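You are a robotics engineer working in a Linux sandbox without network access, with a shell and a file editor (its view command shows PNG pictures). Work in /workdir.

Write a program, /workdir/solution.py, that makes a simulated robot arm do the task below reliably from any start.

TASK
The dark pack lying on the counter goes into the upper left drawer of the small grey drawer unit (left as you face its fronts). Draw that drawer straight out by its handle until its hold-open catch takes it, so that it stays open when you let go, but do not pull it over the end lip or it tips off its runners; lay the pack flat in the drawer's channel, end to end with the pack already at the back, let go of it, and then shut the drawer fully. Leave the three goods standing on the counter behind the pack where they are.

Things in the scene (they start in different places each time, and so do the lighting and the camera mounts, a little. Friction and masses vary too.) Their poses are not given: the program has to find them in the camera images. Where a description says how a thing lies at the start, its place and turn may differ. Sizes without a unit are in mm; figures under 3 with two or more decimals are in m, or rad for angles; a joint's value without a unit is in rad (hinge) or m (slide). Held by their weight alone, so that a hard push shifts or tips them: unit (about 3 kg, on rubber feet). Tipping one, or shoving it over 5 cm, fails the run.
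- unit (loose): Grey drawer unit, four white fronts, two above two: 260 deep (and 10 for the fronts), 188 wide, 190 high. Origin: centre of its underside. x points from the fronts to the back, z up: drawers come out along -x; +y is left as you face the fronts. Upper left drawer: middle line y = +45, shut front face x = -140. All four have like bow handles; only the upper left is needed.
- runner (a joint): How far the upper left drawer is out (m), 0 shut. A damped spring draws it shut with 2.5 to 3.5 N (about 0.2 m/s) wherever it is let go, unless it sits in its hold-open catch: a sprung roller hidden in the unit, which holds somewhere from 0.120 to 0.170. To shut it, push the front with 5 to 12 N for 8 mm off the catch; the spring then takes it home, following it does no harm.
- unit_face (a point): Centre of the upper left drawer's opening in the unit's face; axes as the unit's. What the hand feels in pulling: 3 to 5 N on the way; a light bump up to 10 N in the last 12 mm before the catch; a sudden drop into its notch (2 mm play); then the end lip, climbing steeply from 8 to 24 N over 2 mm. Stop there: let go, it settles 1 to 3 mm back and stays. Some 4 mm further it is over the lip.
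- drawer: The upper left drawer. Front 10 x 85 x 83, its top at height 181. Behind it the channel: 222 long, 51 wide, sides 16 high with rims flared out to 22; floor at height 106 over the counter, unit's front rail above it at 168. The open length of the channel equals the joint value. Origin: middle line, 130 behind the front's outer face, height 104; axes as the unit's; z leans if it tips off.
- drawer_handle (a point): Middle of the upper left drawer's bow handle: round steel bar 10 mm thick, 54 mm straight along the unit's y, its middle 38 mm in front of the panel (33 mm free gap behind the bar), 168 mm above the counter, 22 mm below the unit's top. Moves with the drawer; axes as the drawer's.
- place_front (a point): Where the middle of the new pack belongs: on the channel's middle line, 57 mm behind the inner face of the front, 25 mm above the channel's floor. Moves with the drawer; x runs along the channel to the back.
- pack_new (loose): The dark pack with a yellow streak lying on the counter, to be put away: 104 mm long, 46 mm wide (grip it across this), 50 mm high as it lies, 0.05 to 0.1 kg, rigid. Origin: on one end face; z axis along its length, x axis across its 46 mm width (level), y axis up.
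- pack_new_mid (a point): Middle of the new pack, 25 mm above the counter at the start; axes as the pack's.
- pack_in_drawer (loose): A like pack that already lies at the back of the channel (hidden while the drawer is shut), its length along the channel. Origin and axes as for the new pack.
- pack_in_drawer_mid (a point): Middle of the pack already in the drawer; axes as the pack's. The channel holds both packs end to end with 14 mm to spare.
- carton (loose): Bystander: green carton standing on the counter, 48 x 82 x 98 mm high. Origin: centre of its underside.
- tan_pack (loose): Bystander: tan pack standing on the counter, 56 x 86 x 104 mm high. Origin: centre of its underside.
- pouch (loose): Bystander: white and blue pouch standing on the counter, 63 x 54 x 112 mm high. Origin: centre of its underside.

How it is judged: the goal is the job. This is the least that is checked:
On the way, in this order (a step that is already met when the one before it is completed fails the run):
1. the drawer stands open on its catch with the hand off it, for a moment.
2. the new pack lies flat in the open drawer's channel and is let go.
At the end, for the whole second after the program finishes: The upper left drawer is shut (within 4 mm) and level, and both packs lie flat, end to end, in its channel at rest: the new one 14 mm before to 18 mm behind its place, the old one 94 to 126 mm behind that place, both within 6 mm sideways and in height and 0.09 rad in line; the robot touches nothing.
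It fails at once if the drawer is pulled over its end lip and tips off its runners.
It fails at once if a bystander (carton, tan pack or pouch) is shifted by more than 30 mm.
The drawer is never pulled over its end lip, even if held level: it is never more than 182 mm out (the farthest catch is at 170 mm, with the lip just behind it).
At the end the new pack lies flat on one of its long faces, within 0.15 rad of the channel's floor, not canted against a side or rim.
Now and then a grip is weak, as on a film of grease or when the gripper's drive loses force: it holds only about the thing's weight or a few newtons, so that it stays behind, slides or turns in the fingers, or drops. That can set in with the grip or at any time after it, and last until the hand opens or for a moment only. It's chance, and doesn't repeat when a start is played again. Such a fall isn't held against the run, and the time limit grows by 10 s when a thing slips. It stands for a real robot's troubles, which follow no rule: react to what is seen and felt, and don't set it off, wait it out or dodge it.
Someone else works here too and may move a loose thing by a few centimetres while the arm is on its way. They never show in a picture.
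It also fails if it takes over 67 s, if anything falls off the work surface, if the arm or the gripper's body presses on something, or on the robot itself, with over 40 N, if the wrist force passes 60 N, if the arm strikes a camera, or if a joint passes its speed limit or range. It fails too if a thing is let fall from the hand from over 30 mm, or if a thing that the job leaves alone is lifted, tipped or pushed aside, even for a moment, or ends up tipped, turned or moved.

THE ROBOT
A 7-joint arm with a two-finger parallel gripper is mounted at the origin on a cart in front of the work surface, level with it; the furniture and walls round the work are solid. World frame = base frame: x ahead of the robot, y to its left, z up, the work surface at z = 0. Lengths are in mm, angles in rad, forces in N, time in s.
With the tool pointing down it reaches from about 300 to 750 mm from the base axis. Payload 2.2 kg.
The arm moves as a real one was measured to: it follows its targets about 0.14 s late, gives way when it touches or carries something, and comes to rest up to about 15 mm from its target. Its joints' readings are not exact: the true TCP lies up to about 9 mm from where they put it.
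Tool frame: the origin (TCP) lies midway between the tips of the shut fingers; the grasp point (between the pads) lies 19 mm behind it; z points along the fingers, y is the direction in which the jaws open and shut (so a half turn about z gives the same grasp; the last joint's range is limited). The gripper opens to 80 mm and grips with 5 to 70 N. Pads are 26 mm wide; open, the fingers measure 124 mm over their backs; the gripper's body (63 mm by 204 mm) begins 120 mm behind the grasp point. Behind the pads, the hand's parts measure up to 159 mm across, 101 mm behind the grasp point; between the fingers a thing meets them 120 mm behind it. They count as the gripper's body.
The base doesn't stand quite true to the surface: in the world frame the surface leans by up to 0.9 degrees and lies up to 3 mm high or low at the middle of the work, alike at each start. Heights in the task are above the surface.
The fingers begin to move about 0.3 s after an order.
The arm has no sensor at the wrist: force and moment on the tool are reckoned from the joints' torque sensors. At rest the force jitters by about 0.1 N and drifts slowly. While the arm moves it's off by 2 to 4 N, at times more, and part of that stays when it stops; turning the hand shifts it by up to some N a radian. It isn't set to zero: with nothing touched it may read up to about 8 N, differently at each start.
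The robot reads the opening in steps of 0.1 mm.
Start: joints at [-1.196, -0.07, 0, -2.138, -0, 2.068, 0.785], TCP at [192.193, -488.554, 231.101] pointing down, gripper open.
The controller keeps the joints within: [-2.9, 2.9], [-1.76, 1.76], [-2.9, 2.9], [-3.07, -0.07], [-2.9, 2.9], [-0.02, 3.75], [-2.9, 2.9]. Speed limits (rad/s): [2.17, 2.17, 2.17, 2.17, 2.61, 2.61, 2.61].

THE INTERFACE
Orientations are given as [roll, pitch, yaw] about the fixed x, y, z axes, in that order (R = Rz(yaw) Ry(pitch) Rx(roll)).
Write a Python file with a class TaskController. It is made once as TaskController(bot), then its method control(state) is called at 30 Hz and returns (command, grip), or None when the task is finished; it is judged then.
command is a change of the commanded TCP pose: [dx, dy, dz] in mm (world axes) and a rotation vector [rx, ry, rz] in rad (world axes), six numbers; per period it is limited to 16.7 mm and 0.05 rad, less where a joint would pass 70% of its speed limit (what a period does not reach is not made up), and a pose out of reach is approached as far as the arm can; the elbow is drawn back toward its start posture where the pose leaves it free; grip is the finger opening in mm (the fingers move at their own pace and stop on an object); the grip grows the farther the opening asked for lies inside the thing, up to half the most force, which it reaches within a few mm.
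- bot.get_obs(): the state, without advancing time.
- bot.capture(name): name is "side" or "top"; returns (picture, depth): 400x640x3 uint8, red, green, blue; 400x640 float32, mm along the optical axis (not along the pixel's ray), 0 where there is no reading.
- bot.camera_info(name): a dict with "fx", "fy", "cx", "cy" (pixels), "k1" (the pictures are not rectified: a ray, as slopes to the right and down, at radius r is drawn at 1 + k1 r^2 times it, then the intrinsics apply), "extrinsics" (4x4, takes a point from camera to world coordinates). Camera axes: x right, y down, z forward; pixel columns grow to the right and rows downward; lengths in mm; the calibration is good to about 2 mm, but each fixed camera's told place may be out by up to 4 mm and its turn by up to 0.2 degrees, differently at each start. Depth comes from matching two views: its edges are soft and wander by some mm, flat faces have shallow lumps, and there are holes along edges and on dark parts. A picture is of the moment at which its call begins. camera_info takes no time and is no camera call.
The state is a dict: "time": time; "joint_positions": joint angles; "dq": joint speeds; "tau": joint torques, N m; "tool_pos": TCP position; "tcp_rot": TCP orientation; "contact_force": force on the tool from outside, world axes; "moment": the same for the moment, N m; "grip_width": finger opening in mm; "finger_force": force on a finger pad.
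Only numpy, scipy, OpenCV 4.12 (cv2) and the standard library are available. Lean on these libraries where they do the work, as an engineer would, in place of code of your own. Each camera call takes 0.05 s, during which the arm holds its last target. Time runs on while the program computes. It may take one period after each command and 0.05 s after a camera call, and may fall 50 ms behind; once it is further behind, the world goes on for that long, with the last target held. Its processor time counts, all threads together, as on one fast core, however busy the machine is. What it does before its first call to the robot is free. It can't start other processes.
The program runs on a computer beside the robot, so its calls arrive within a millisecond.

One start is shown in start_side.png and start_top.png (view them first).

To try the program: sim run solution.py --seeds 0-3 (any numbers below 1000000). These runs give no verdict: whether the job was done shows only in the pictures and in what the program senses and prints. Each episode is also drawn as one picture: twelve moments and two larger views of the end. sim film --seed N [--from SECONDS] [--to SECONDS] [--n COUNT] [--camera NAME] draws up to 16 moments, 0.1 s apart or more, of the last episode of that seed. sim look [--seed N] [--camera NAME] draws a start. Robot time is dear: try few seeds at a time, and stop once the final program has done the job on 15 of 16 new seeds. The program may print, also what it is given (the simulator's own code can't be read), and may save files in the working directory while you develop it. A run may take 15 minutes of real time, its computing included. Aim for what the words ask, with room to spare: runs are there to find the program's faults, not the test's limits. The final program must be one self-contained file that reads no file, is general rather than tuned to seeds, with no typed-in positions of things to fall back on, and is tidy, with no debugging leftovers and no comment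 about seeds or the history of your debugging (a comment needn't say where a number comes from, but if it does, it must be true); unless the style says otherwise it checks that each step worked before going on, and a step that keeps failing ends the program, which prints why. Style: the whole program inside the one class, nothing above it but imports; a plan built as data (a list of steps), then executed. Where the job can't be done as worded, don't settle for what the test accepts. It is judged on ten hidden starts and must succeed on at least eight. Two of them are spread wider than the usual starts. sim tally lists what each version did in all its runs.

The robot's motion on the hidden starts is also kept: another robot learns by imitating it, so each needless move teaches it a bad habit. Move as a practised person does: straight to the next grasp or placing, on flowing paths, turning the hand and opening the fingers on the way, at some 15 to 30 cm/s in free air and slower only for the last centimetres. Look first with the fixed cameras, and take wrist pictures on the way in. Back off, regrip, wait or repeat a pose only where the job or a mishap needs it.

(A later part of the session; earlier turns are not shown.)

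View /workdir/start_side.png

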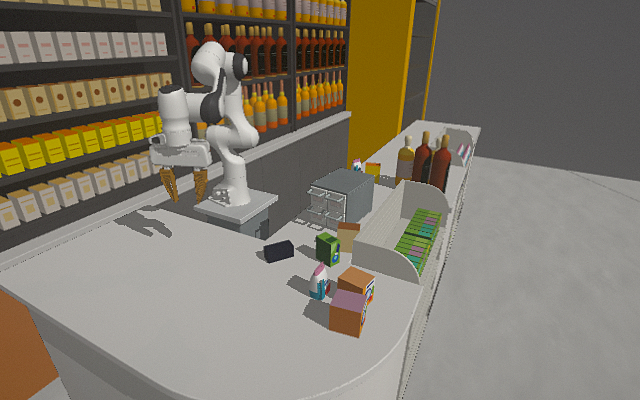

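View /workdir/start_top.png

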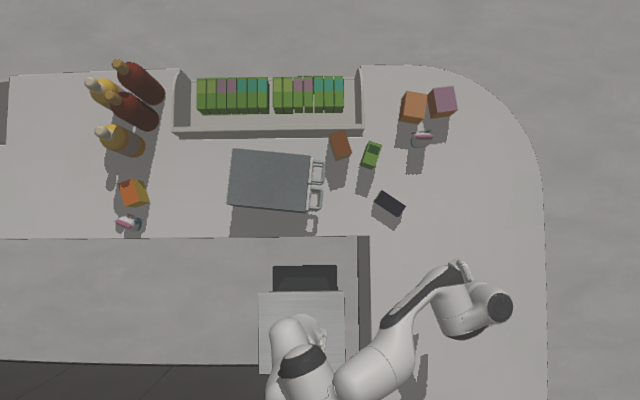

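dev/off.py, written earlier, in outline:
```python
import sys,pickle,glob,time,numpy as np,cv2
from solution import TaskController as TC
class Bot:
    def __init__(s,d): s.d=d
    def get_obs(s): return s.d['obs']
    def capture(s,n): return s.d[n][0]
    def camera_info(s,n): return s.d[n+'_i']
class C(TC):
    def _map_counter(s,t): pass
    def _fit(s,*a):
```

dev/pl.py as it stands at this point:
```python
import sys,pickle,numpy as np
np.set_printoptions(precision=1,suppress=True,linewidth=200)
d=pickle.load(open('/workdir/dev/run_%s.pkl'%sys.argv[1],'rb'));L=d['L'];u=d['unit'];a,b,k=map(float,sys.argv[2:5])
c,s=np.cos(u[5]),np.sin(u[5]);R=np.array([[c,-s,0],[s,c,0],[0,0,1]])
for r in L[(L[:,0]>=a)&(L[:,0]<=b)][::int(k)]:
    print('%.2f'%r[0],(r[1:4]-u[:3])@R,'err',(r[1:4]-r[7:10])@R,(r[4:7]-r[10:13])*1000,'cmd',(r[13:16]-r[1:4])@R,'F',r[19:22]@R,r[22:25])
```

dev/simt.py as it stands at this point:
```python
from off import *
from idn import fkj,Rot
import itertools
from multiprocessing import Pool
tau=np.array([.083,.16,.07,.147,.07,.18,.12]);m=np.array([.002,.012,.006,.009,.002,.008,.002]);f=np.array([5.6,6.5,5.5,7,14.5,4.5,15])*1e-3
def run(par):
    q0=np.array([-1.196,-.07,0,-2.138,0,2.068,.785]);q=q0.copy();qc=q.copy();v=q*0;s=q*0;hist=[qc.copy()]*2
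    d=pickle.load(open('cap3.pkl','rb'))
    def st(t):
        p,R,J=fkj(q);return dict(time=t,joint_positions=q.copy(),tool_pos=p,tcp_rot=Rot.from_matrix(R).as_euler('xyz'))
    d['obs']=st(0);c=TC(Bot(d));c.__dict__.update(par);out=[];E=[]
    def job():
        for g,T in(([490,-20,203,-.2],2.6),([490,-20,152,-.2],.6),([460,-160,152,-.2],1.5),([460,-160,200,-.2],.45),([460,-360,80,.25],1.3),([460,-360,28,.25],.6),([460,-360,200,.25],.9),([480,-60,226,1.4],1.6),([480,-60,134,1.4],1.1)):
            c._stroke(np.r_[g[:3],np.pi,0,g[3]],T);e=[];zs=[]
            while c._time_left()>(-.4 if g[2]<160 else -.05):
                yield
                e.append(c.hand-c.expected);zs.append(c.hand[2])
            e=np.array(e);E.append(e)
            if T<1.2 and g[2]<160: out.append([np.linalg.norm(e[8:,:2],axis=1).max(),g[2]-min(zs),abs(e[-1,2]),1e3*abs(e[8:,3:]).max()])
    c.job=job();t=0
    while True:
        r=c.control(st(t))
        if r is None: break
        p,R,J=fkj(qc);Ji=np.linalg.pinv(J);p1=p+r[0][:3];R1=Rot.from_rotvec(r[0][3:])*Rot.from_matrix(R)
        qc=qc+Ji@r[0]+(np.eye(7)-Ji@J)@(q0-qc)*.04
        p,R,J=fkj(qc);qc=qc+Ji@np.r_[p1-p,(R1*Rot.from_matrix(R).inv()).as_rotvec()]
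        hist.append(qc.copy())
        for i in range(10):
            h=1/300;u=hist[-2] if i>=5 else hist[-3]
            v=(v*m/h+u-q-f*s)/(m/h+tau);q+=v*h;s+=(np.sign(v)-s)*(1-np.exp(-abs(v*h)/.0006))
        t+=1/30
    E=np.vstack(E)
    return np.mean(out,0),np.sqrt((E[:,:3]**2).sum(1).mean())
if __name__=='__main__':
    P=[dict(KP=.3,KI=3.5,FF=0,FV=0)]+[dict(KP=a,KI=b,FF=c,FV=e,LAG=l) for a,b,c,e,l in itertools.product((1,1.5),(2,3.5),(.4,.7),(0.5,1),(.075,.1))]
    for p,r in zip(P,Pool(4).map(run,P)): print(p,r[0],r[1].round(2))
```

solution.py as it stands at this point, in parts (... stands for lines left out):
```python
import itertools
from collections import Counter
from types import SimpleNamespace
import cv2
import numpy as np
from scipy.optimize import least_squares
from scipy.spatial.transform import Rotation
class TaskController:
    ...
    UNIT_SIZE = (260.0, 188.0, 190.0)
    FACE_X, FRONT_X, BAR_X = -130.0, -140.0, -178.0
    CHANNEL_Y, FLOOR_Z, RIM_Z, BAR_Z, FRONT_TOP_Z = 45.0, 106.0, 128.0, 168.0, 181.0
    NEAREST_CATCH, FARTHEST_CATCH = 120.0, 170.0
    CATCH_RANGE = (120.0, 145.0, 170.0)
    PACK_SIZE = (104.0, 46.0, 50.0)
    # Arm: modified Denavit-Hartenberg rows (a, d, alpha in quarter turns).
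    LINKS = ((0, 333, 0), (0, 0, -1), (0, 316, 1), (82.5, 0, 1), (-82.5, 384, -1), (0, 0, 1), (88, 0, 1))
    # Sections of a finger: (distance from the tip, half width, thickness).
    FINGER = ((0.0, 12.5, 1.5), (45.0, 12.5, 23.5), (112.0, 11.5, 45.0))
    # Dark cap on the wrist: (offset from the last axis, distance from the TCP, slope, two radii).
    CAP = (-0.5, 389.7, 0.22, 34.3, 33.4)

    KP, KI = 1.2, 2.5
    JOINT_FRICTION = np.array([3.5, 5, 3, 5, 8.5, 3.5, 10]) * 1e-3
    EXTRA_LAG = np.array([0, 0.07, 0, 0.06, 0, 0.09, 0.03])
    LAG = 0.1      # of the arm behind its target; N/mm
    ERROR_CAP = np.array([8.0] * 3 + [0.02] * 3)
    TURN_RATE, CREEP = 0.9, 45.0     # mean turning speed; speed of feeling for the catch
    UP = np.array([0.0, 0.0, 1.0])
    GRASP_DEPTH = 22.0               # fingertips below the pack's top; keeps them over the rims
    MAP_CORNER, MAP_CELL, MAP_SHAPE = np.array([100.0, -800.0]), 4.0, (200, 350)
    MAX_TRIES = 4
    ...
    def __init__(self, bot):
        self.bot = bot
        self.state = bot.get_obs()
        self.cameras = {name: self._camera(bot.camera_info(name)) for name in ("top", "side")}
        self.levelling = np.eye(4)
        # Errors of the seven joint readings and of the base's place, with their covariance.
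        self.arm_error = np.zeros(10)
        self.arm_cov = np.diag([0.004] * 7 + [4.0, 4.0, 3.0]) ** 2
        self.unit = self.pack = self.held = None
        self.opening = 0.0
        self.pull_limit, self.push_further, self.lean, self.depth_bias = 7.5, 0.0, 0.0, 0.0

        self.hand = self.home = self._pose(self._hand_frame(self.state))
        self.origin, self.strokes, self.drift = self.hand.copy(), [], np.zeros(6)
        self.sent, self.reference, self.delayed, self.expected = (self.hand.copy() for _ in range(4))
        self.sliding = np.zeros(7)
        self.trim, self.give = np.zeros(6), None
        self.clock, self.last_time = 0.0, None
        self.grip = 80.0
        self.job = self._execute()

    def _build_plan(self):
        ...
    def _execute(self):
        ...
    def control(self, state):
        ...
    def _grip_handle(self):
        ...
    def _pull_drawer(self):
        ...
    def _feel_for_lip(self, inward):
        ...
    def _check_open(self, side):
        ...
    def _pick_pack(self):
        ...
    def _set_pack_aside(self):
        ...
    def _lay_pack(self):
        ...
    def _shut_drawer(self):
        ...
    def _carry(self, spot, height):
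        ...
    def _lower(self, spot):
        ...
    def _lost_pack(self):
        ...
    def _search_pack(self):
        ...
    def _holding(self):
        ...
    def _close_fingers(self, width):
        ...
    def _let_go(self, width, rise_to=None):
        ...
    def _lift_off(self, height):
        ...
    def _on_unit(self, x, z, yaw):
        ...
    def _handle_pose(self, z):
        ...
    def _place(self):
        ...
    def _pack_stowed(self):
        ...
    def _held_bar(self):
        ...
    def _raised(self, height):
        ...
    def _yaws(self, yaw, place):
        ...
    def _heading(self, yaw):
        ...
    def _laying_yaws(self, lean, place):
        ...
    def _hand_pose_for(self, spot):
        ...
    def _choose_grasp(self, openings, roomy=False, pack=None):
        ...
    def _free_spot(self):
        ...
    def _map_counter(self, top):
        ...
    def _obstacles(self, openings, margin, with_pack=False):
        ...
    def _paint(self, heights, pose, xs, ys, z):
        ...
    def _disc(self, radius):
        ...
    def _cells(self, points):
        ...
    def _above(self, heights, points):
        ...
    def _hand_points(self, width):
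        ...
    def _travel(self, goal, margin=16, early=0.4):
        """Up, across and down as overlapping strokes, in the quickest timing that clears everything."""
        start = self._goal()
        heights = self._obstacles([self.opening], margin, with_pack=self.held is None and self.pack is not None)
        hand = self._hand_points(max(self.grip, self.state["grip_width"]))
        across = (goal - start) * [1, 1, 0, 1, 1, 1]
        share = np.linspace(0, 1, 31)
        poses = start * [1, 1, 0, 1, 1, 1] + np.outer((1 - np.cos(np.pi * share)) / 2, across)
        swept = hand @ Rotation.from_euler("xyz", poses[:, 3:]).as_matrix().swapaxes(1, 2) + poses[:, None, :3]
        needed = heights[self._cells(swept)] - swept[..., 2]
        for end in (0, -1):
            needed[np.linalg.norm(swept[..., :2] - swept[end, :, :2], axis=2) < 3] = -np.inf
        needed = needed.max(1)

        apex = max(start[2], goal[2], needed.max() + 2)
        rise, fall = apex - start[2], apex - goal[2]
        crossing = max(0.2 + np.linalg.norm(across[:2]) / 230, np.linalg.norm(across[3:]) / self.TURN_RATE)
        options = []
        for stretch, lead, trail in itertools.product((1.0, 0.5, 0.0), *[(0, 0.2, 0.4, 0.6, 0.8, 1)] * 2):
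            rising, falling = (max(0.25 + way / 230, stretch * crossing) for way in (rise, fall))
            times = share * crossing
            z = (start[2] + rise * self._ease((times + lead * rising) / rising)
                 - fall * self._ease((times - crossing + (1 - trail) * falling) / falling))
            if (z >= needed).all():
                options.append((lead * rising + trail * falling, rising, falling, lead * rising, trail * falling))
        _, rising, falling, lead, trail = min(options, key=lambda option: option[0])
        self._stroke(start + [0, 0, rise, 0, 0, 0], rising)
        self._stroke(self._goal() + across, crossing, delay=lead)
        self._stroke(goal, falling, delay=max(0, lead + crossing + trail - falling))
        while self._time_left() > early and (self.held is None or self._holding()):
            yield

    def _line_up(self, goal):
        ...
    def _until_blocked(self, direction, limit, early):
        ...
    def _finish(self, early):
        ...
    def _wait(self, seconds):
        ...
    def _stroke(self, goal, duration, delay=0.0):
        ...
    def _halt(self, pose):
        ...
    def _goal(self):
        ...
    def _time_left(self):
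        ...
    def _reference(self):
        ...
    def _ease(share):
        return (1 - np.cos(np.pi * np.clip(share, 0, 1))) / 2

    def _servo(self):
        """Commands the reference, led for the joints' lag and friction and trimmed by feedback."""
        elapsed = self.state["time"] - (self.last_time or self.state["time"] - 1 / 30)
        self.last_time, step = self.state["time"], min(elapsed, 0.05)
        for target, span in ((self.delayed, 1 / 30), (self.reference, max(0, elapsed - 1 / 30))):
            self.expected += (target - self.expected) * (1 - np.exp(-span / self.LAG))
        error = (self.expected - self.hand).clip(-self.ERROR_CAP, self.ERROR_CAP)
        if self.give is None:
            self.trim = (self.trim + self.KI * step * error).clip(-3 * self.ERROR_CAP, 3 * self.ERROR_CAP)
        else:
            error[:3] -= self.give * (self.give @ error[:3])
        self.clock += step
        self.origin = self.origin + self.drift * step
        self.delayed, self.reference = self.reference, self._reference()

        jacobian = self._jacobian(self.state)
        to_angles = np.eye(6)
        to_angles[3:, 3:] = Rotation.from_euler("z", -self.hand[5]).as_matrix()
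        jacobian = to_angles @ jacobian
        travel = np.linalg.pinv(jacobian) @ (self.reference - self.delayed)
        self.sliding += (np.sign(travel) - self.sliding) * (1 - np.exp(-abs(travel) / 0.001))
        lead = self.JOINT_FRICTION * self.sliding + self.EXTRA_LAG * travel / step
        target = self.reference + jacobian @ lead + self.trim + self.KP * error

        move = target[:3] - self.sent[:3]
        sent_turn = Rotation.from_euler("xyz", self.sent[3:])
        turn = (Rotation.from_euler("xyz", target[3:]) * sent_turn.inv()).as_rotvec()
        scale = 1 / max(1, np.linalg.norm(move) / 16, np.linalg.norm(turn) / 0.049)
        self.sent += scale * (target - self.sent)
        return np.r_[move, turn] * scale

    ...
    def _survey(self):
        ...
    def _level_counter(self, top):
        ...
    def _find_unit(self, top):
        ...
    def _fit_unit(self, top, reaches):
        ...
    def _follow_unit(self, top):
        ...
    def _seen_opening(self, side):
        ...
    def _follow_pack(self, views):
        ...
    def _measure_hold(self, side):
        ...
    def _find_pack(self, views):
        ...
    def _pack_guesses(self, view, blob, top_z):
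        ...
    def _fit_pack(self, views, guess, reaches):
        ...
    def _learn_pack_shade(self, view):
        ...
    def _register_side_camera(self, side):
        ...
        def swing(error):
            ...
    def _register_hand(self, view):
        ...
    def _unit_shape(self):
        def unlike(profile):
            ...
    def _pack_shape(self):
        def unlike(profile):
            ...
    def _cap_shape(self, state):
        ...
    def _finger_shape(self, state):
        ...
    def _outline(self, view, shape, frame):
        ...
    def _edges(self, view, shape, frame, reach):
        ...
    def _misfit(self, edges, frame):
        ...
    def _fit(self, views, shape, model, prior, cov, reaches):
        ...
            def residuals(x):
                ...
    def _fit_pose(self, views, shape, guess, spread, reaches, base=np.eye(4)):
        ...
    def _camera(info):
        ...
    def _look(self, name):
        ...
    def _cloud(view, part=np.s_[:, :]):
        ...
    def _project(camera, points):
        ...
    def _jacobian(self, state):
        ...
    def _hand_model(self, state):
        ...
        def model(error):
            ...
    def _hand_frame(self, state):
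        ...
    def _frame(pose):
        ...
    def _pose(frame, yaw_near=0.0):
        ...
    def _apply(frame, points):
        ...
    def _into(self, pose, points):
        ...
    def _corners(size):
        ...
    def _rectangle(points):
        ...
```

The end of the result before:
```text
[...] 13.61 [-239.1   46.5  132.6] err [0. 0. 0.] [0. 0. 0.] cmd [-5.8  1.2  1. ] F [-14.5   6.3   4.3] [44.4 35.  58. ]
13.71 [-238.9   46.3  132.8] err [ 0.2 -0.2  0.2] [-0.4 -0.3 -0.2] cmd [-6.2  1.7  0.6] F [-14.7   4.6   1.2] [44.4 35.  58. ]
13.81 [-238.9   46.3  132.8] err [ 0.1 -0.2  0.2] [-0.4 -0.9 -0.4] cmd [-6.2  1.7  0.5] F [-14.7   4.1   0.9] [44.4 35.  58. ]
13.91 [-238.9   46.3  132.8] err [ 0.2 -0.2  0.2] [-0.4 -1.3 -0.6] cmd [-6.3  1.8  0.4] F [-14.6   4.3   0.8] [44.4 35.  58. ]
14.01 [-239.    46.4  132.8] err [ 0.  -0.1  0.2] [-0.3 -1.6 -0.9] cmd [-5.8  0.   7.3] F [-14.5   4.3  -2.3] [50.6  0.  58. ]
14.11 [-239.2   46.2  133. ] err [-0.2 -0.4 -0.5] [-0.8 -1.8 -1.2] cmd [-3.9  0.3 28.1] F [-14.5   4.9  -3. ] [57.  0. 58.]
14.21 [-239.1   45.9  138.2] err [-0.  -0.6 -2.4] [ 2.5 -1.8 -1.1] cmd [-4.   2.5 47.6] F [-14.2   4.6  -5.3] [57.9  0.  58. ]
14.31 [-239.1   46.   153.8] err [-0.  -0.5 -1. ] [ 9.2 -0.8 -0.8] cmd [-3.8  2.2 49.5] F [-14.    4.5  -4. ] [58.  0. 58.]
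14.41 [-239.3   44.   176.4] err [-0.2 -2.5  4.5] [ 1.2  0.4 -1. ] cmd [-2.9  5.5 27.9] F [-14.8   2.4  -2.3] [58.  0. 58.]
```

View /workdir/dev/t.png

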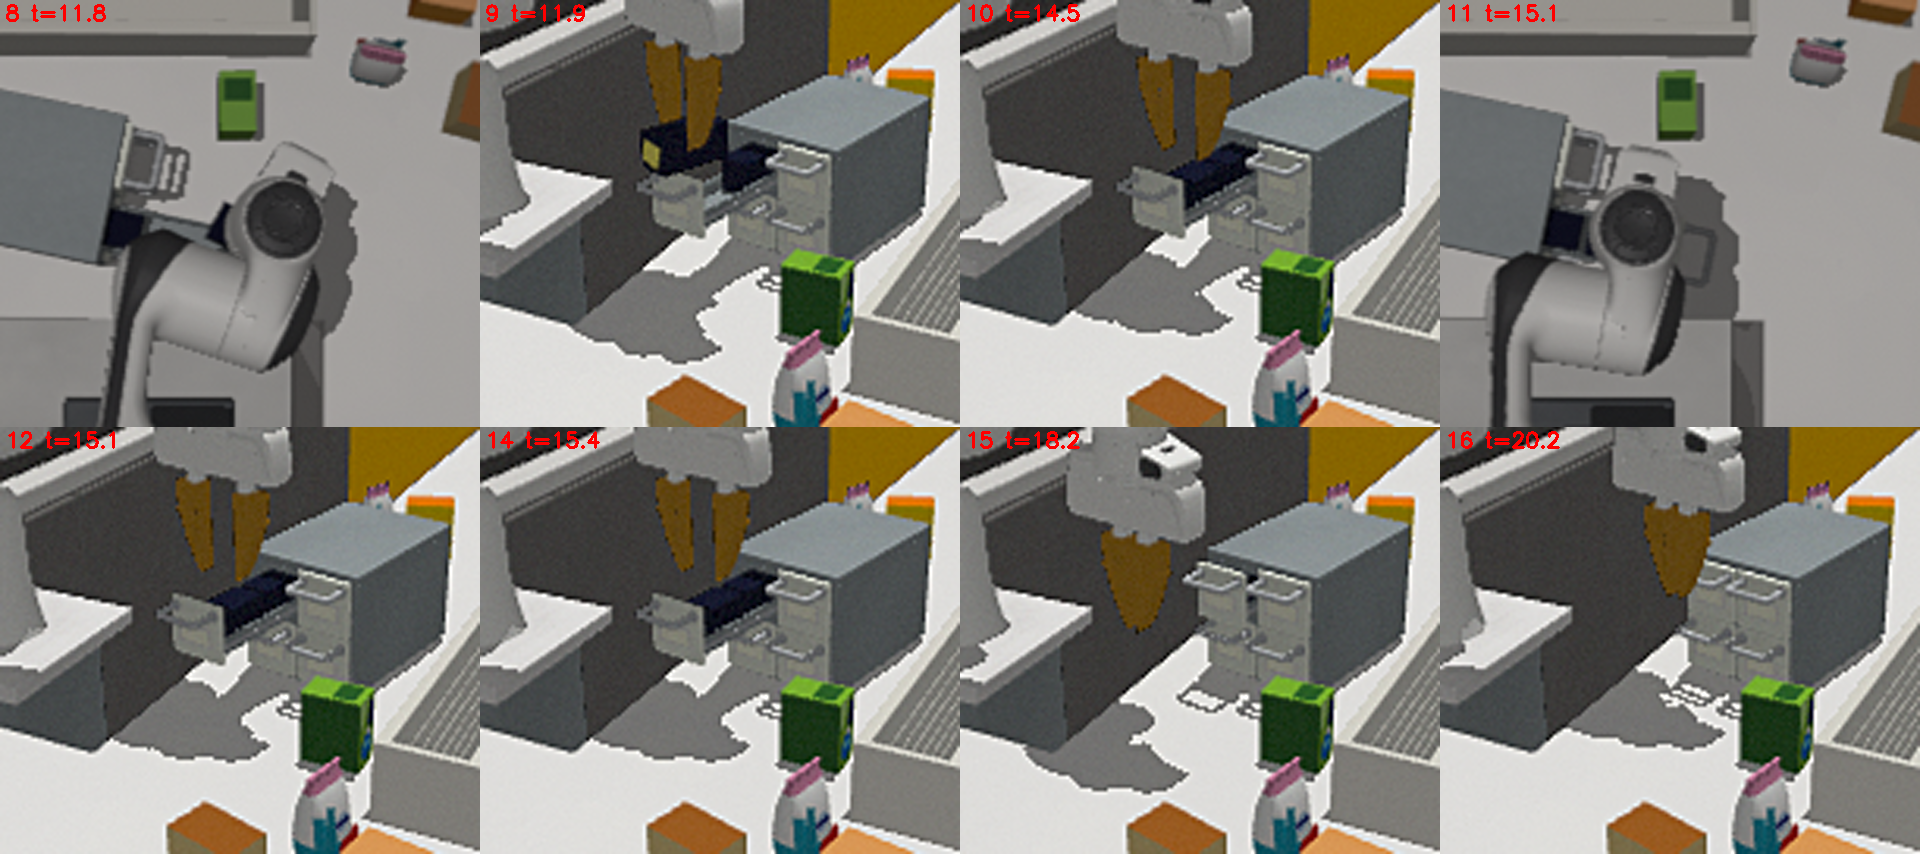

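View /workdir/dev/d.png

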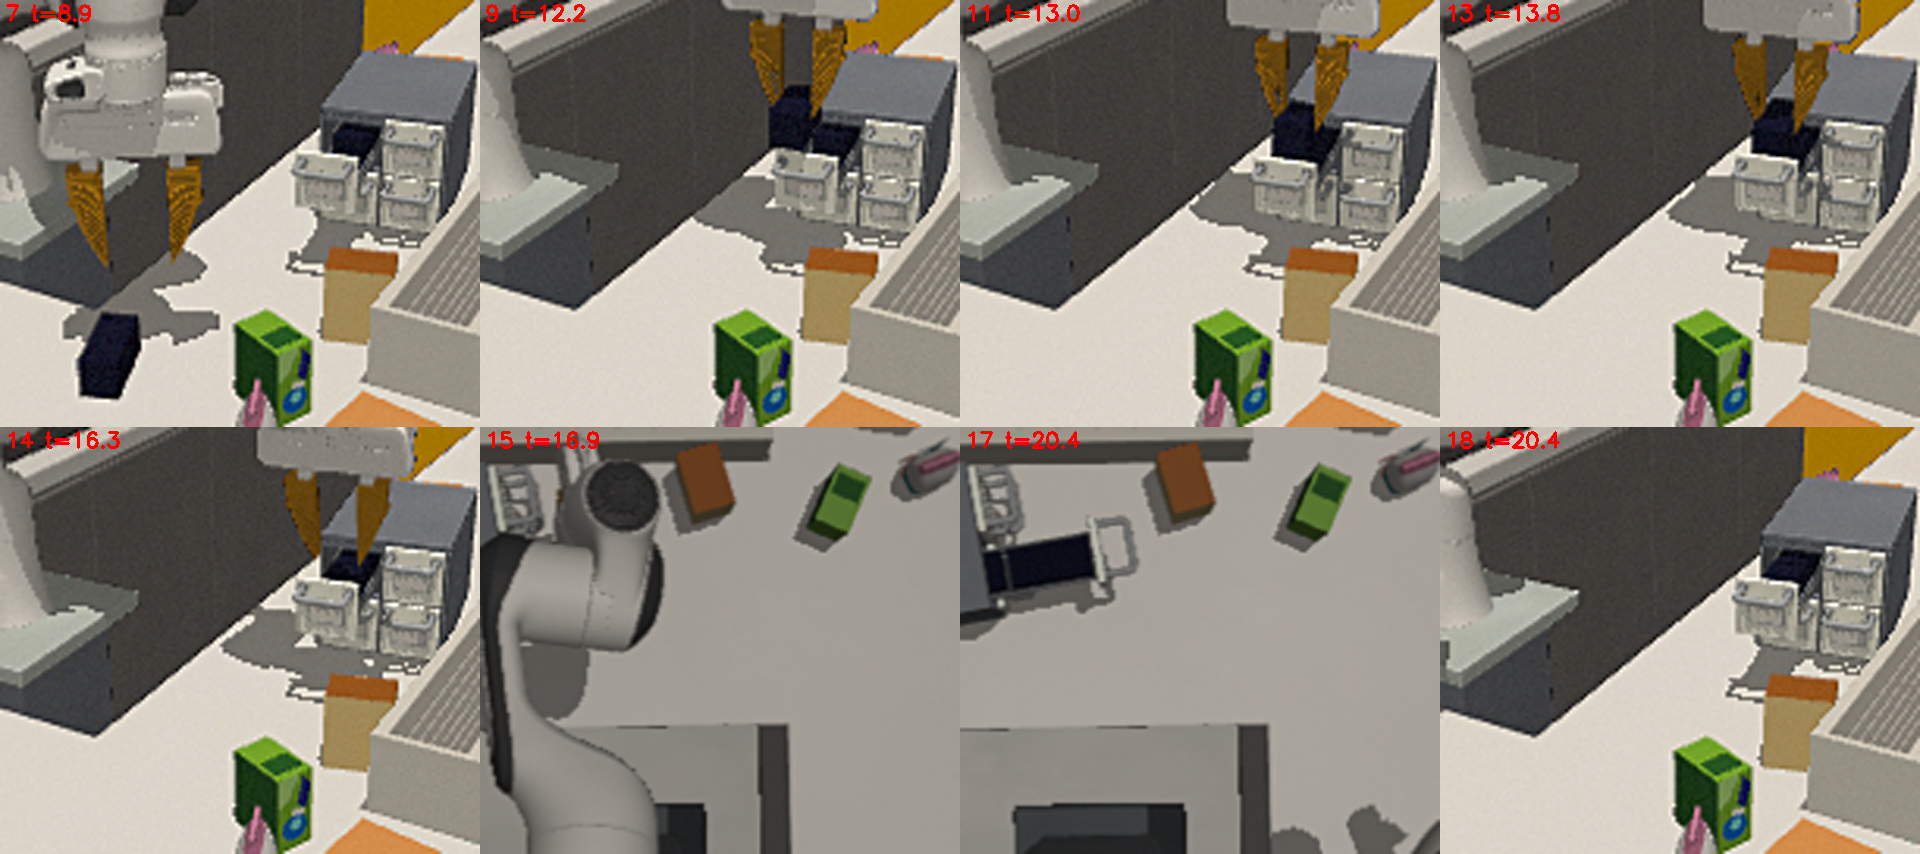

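```bash
cd /workdir/dev; cat > rect.py <<'E'
from off import *
from types import SimpleNamespace as NS
out=[]
for a in sys.argv[1:]:
    k,i=a.split(':');d=pickle.load(open('run_%s.pkl'%k,'rb'));v=d['views'];c=TC(Bot({**v[0],**v[1]}));c._survey();w=v[int(i)];im=w['top'][0][0]
    x,y=np.meshgrid(np.arange(-380,-100,.25),np.arange(100,-10,-.25));row=[]
    for z in(156,176):
        P=c._apply(c._frame(w['unit']),np.c_[x.ravel(),y.ravel(),np.full(x.size,z)]);uv=c._project(c.cameras['top'],P).reshape(*x.shape,2).astype(np.float32)
        r=cv2.remap(im,uv,None,cv2.INTER_CUBIC)[...,::-1].copy();o=w['opening']
        for xx in((-130,-130-o+113,-130-o+118,-130-o+6,-130-o+110) if z==156 else(-130,-130-o,-140-o,-178-o)):
            u=int((xx+380)*4);cv2.line(r,(u,0),(u,200),(0,0,255))
        cv2.line(r,(0,220),(1120,220),(0,255,0));row.append(r)
    out.append(np.hstack(row))
cv2.imwrite('d.png',cv2.resize(np.vstack(out),None,fx=.85,fy=.85))
E
python3 rect.py 415268:17 415268:6 413050:6 413050:4
cd ..; python3 - <<'E'
s=open('solution.py').read()
s=s.replace('''        return (1 - np.cos(np.pi * np.clip(share, 0, 1))) / 2''','''        """Minimum-jerk progress."""
        share = np.clip(share, 0, 1)
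        return share ** 3 * (10 - 15 * share + 6 * share ** 2)''').replace("(1 - np.cos(np.pi * share)) / 2","self._ease(share)")
s=s.replace("lead = self.JOINT_FRICTION * self.sliding + self.EXTRA_LAG * travel / step","speeds = travel / step\n        lead = self.FF * self.JOINT_FRICTION * self.sliding + self.FV * self.EXTRA_LAG * speeds + self.FA * self.INERTIA * (speeds - self.speeds) / step\n        self.speeds = speeds")
s=s.replace("self.sliding = np.zeros(7)","self.sliding, self.speeds = np.zeros(7), np.zeros(7)")
s=s.replace("    KP, KI = 1.2, 2.5\n","    KP, KI = 1.2, 2.5\n    FF,FV,FA=1,1,0\n    INERTIA = np.array([2, 12, 6, 9, 2, 8, 2]) * 1e-3\n")
open('solution.py','w').write(s)
s=open('dev/simt.py').read()
a=s.index("    def job");b=s.index("    c.job=")
s=s[:a]+'''    cap=[0]
    def job():
        for g,T,g2,T2 in(([490,-20,203,-.2],3.0,152,.65),([460,-360,80,.25],1.7,28,.65),([480,-60,226,1.4],2.,134,1.2),([380,-330,80,1.],1.7,28,.65),([560,40,226,1.7],2.3,134,1.2)):
            c._stroke(np.r_[g[:3],np.pi,0,g[3]],T);e=[]
            yield from c._finish(c.EARLY);cap[0]=1;yield;cap[0]=1;yield
            yield from c._finish(.05)
            c._stroke(np.r_[g[:2],g2,np.pi,0,g[3]],T2)
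            while c._time_left()>-.4:
                yield
                e.append(c.hand-c._goal())
            e=np.array(e);E.append(e);k=e[:,2]<g[2]-g2-12
            out.append([np.linalg.norm(e[k,:2],axis=1).max(),-e[:,2].min(),abs(e[-1,2]),1e3*abs(e[k,3:]).max()])
            c._stroke(np.r_[g[:2],200,np.pi,0,g[3]],.8);yield from c._finish(.3)
'''+s[b:]
s=s.replace("for i in range(10):","n=25 if cap[0] else 10;cap[0]=0\n        for i in range(n):").replace("u=hist[-2] if i>=5 else hist[-3]","u=hist[-1] if i>=15 else hist[-2] if i>=5 else hist[-3]").replace("t+=1/30","t+=n/300\n        if n>10: hist.append(hist[-1])")
a=s.index("    P=[");b=s.index("    for p,r in")
s=s[:a]+"    P=[dict(KP=a,KI=b,FF=c,FA=e,LAG=l,EARLY=y) for a,b,c,e,l,y in itertools.product((1.2,2),(2.5,),(.7,1),(0,.5),(.1,.12),(.4,.6))]\n"+s[b:]
open('dev/simt.py','w').write(s)
E
cd dev; OMP_NUM_THREADS=1 python3 simt.py
```

View /workdir/dev/d.png

```text
{'KP': 1.2, 'KI': 2.5, 'FF': 0.7, 'FA': 0, 'LAG': 0.1, 'EARLY': 0.4} [2.836 0.456 0.223 6.656] 44.37
{'KP': 1.2, 'KI': 2.5, 'FF': 0.7, 'FA': 0, 'LAG': 0.1, 'EARLY': 0.6} [2.856 0.789 0.289 7.053] 44.36
{'KP': 1.2, 'KI': 2.5, 'FF': 0.7, 'FA': 0, 'LAG': 0.12, 'EARLY': 0.4} [ 2.727 -0.927  0.94   6.651] 44.64
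{'KP': 1.2, 'KI': 2.5, 'FF': 0.7, 'FA': 0, 'LAG': 0.12, 'EARLY': 0.6} [ 2.819 -0.702  0.891  6.873] 44.64
{'KP': 1.2, 'KI': 2.5, 'FF': 0.7, 'FA': 0.5, 'LAG': 0.1, 'EARLY': 0.4} [ 2.637 -0.031  0.283  6.423] 44.07
{'KP': 1.2, 'KI': 2.5, 'FF': 0.7, 'FA': 0.5, 'LAG': 0.1, 'EARLY': 0.6} [ 2.561 -0.15   0.293  6.378] 44.04
{'KP': 1.2, 'KI': 2.5, 'FF': 0.7, 'FA': 0.5, 'LAG': 0.12, 'EARLY': 0.4} [ 2.456 -0.73   0.816  6.436] 44.38
{'KP': 1.2, 'KI': 2.5, 'FF': 0.7, 'FA': 0.5, 'LAG': 0.12, 'EARLY': 0.6} [ 2.538 -0.795  0.795  6.449] 44.35
{'KP': 1.2, 'KI': 2.5, 'FF': 1, 'FA': 0, 'LAG': 0.1, 'EARLY': 0.4} [2.577 0.682 0.243 5.416] 44.18
{'KP': 1.2, 'KI': 2.5, 'FF': 1, 'FA': 0, 'LAG': 0.1, 'EARLY': 0.6} [2.671 0.974 0.304 5.792] 44.15
{'KP': 1.2, 'KI': 2.5, 'FF': 1, 'FA': 0, 'LAG': 0.12, 'EARLY': 0.4} [ 3.029 -0.707  0.722  6.123] 44.46
{'KP': 1.2, 'KI': 2.5, 'FF': 1, 'FA': 0, 'LAG': 0.12, 'EARLY': 0.6} [ 3.175 -0.461  0.669  6.227] 44.45
{'KP': 1.2, 'KI': 2.5, 'FF': 1, 'FA': 0.5, 'LAG': 0.1, 'EARLY': 0.4} [2.339 0.174 0.206 5.002] 43.87
{'KP': 1.2, 'KI': 2.5, 'FF': 1, 'FA': 0.5, 'LAG': 0.1, 'EARLY': 0.6} [2.274 0.037 0.202 4.903] 43.83
{'KP': 1.2, 'KI': 2.5, 'FF': 1, 'FA': 0.5, 'LAG': 0.12, 'EARLY': 0.4} [ 2.525 -0.523  0.612  5.926] 44.18
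{'KP': 1.2, 'KI': 2.5, 'FF': 1, 'FA': 0.5, 'LAG': 0.12, 'EARLY': 0.6} [ 2.61  -0.584  0.584  5.694] 44.15
{'KP': 2, 'KI': 2.5, 'FF': 0.7, 'FA': 0, 'LAG': 0.1, 'EARLY': 0.4} [2.914 0.176 0.252 7.899] 44.26
{'KP': 2, 'KI': 2.5, 'FF': 0.7, 'FA': 0, 'LAG': 0.1, 'EARLY': 0.6} [3.382 0.097 0.234 7.799] 44.13
{'KP': 2, 'KI': 2.5, 'FF': 0.7, 'FA': 0, 'LAG': 0.12, 'EARLY': 0.4} [2.909 0.088 0.281 7.536] 44.61
{'KP': 2, 'KI': 2.5, 'FF': 0.7, 'FA': 0, 'LAG': 0.12, 'EARLY': 0.6} [3.597 0.194 0.333 8.079] 44.51
{'KP': 2, 'KI': 2.5, 'FF': 0.7, 'FA': 0.5, 'LAG': 0.1, 'EARLY': 0.4} [2.582 0.106 0.142 6.828] 44.0
{'KP': 2, 'KI': 2.5, 'FF': 0.7, 'FA': 0.5, 'LAG': 0.1, 'EARLY': 0.6} [3.085 0.392 0.498 7.378] 43.97
{'KP': 2, 'KI': 2.5, 'FF': 0.7, 'FA': 0.5, 'LAG': 0.12, 'EARLY': 0.4} [ 2.995 -0.487  0.506  7.467] 44.36
{'KP': 2, 'KI': 2.5, 'FF': 0.7, 'FA': 0.5, 'LAG': 0.12, 'EARLY': 0.6} [3.463 0.068 0.367 7.403] 44.36
{'KP': 2, 'KI': 2.5, 'FF': 1, 'FA': 0, 'LAG': 0.1, 'EARLY': 0.4} [2.518 0.331 0.272 5.687] 44.06
{'KP': 2, 'KI': 2.5, 'FF': 1, 'FA': 0, 'LAG': 0.1, 'EARLY': 0.6} [3.577 0.281 0.328 6.913] 43.94
{'KP': 2, 'KI': 2.5, 'FF': 1, 'FA': 0, 'LAG': 0.12, 'EARLY': 0.4} [3.007 0.229 0.325 7.109] 44.43
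{'KP': 2, 'KI': 2.5, 'FF': 1, 'FA': 0, 'LAG': 0.12, 'EARLY': 0.6} [3.954 0.337 0.423 7.088] 44.33
{'KP': 2, 'KI': 2.5, 'FF': 1, 'FA': 0.5, 'LAG': 0.1, 'EARLY': 0.4} [2.268 0.311 0.255 5.389] 43.81
{'KP': 2, 'KI': 2.5, 'FF': 1, 'FA': 0.5, 'LAG': 0.1, 'EARLY': 0.6} [3.059 0.598 0.569 6.486] 43.76
{'KP': 2, 'KI': 2.5, 'FF': 1, 'FA': 0.5, 'LAG': 0.12, 'EARLY': 0.4} [ 2.696 -0.32   0.367  5.772] 44.18
{'KP': 2, 'KI': 2.5, 'FF': 1, 'FA': 0.5, 'LAG': 0.12, 'EARLY': 0.6} [3.567 0.255 0.448 7.052] 44.17
```

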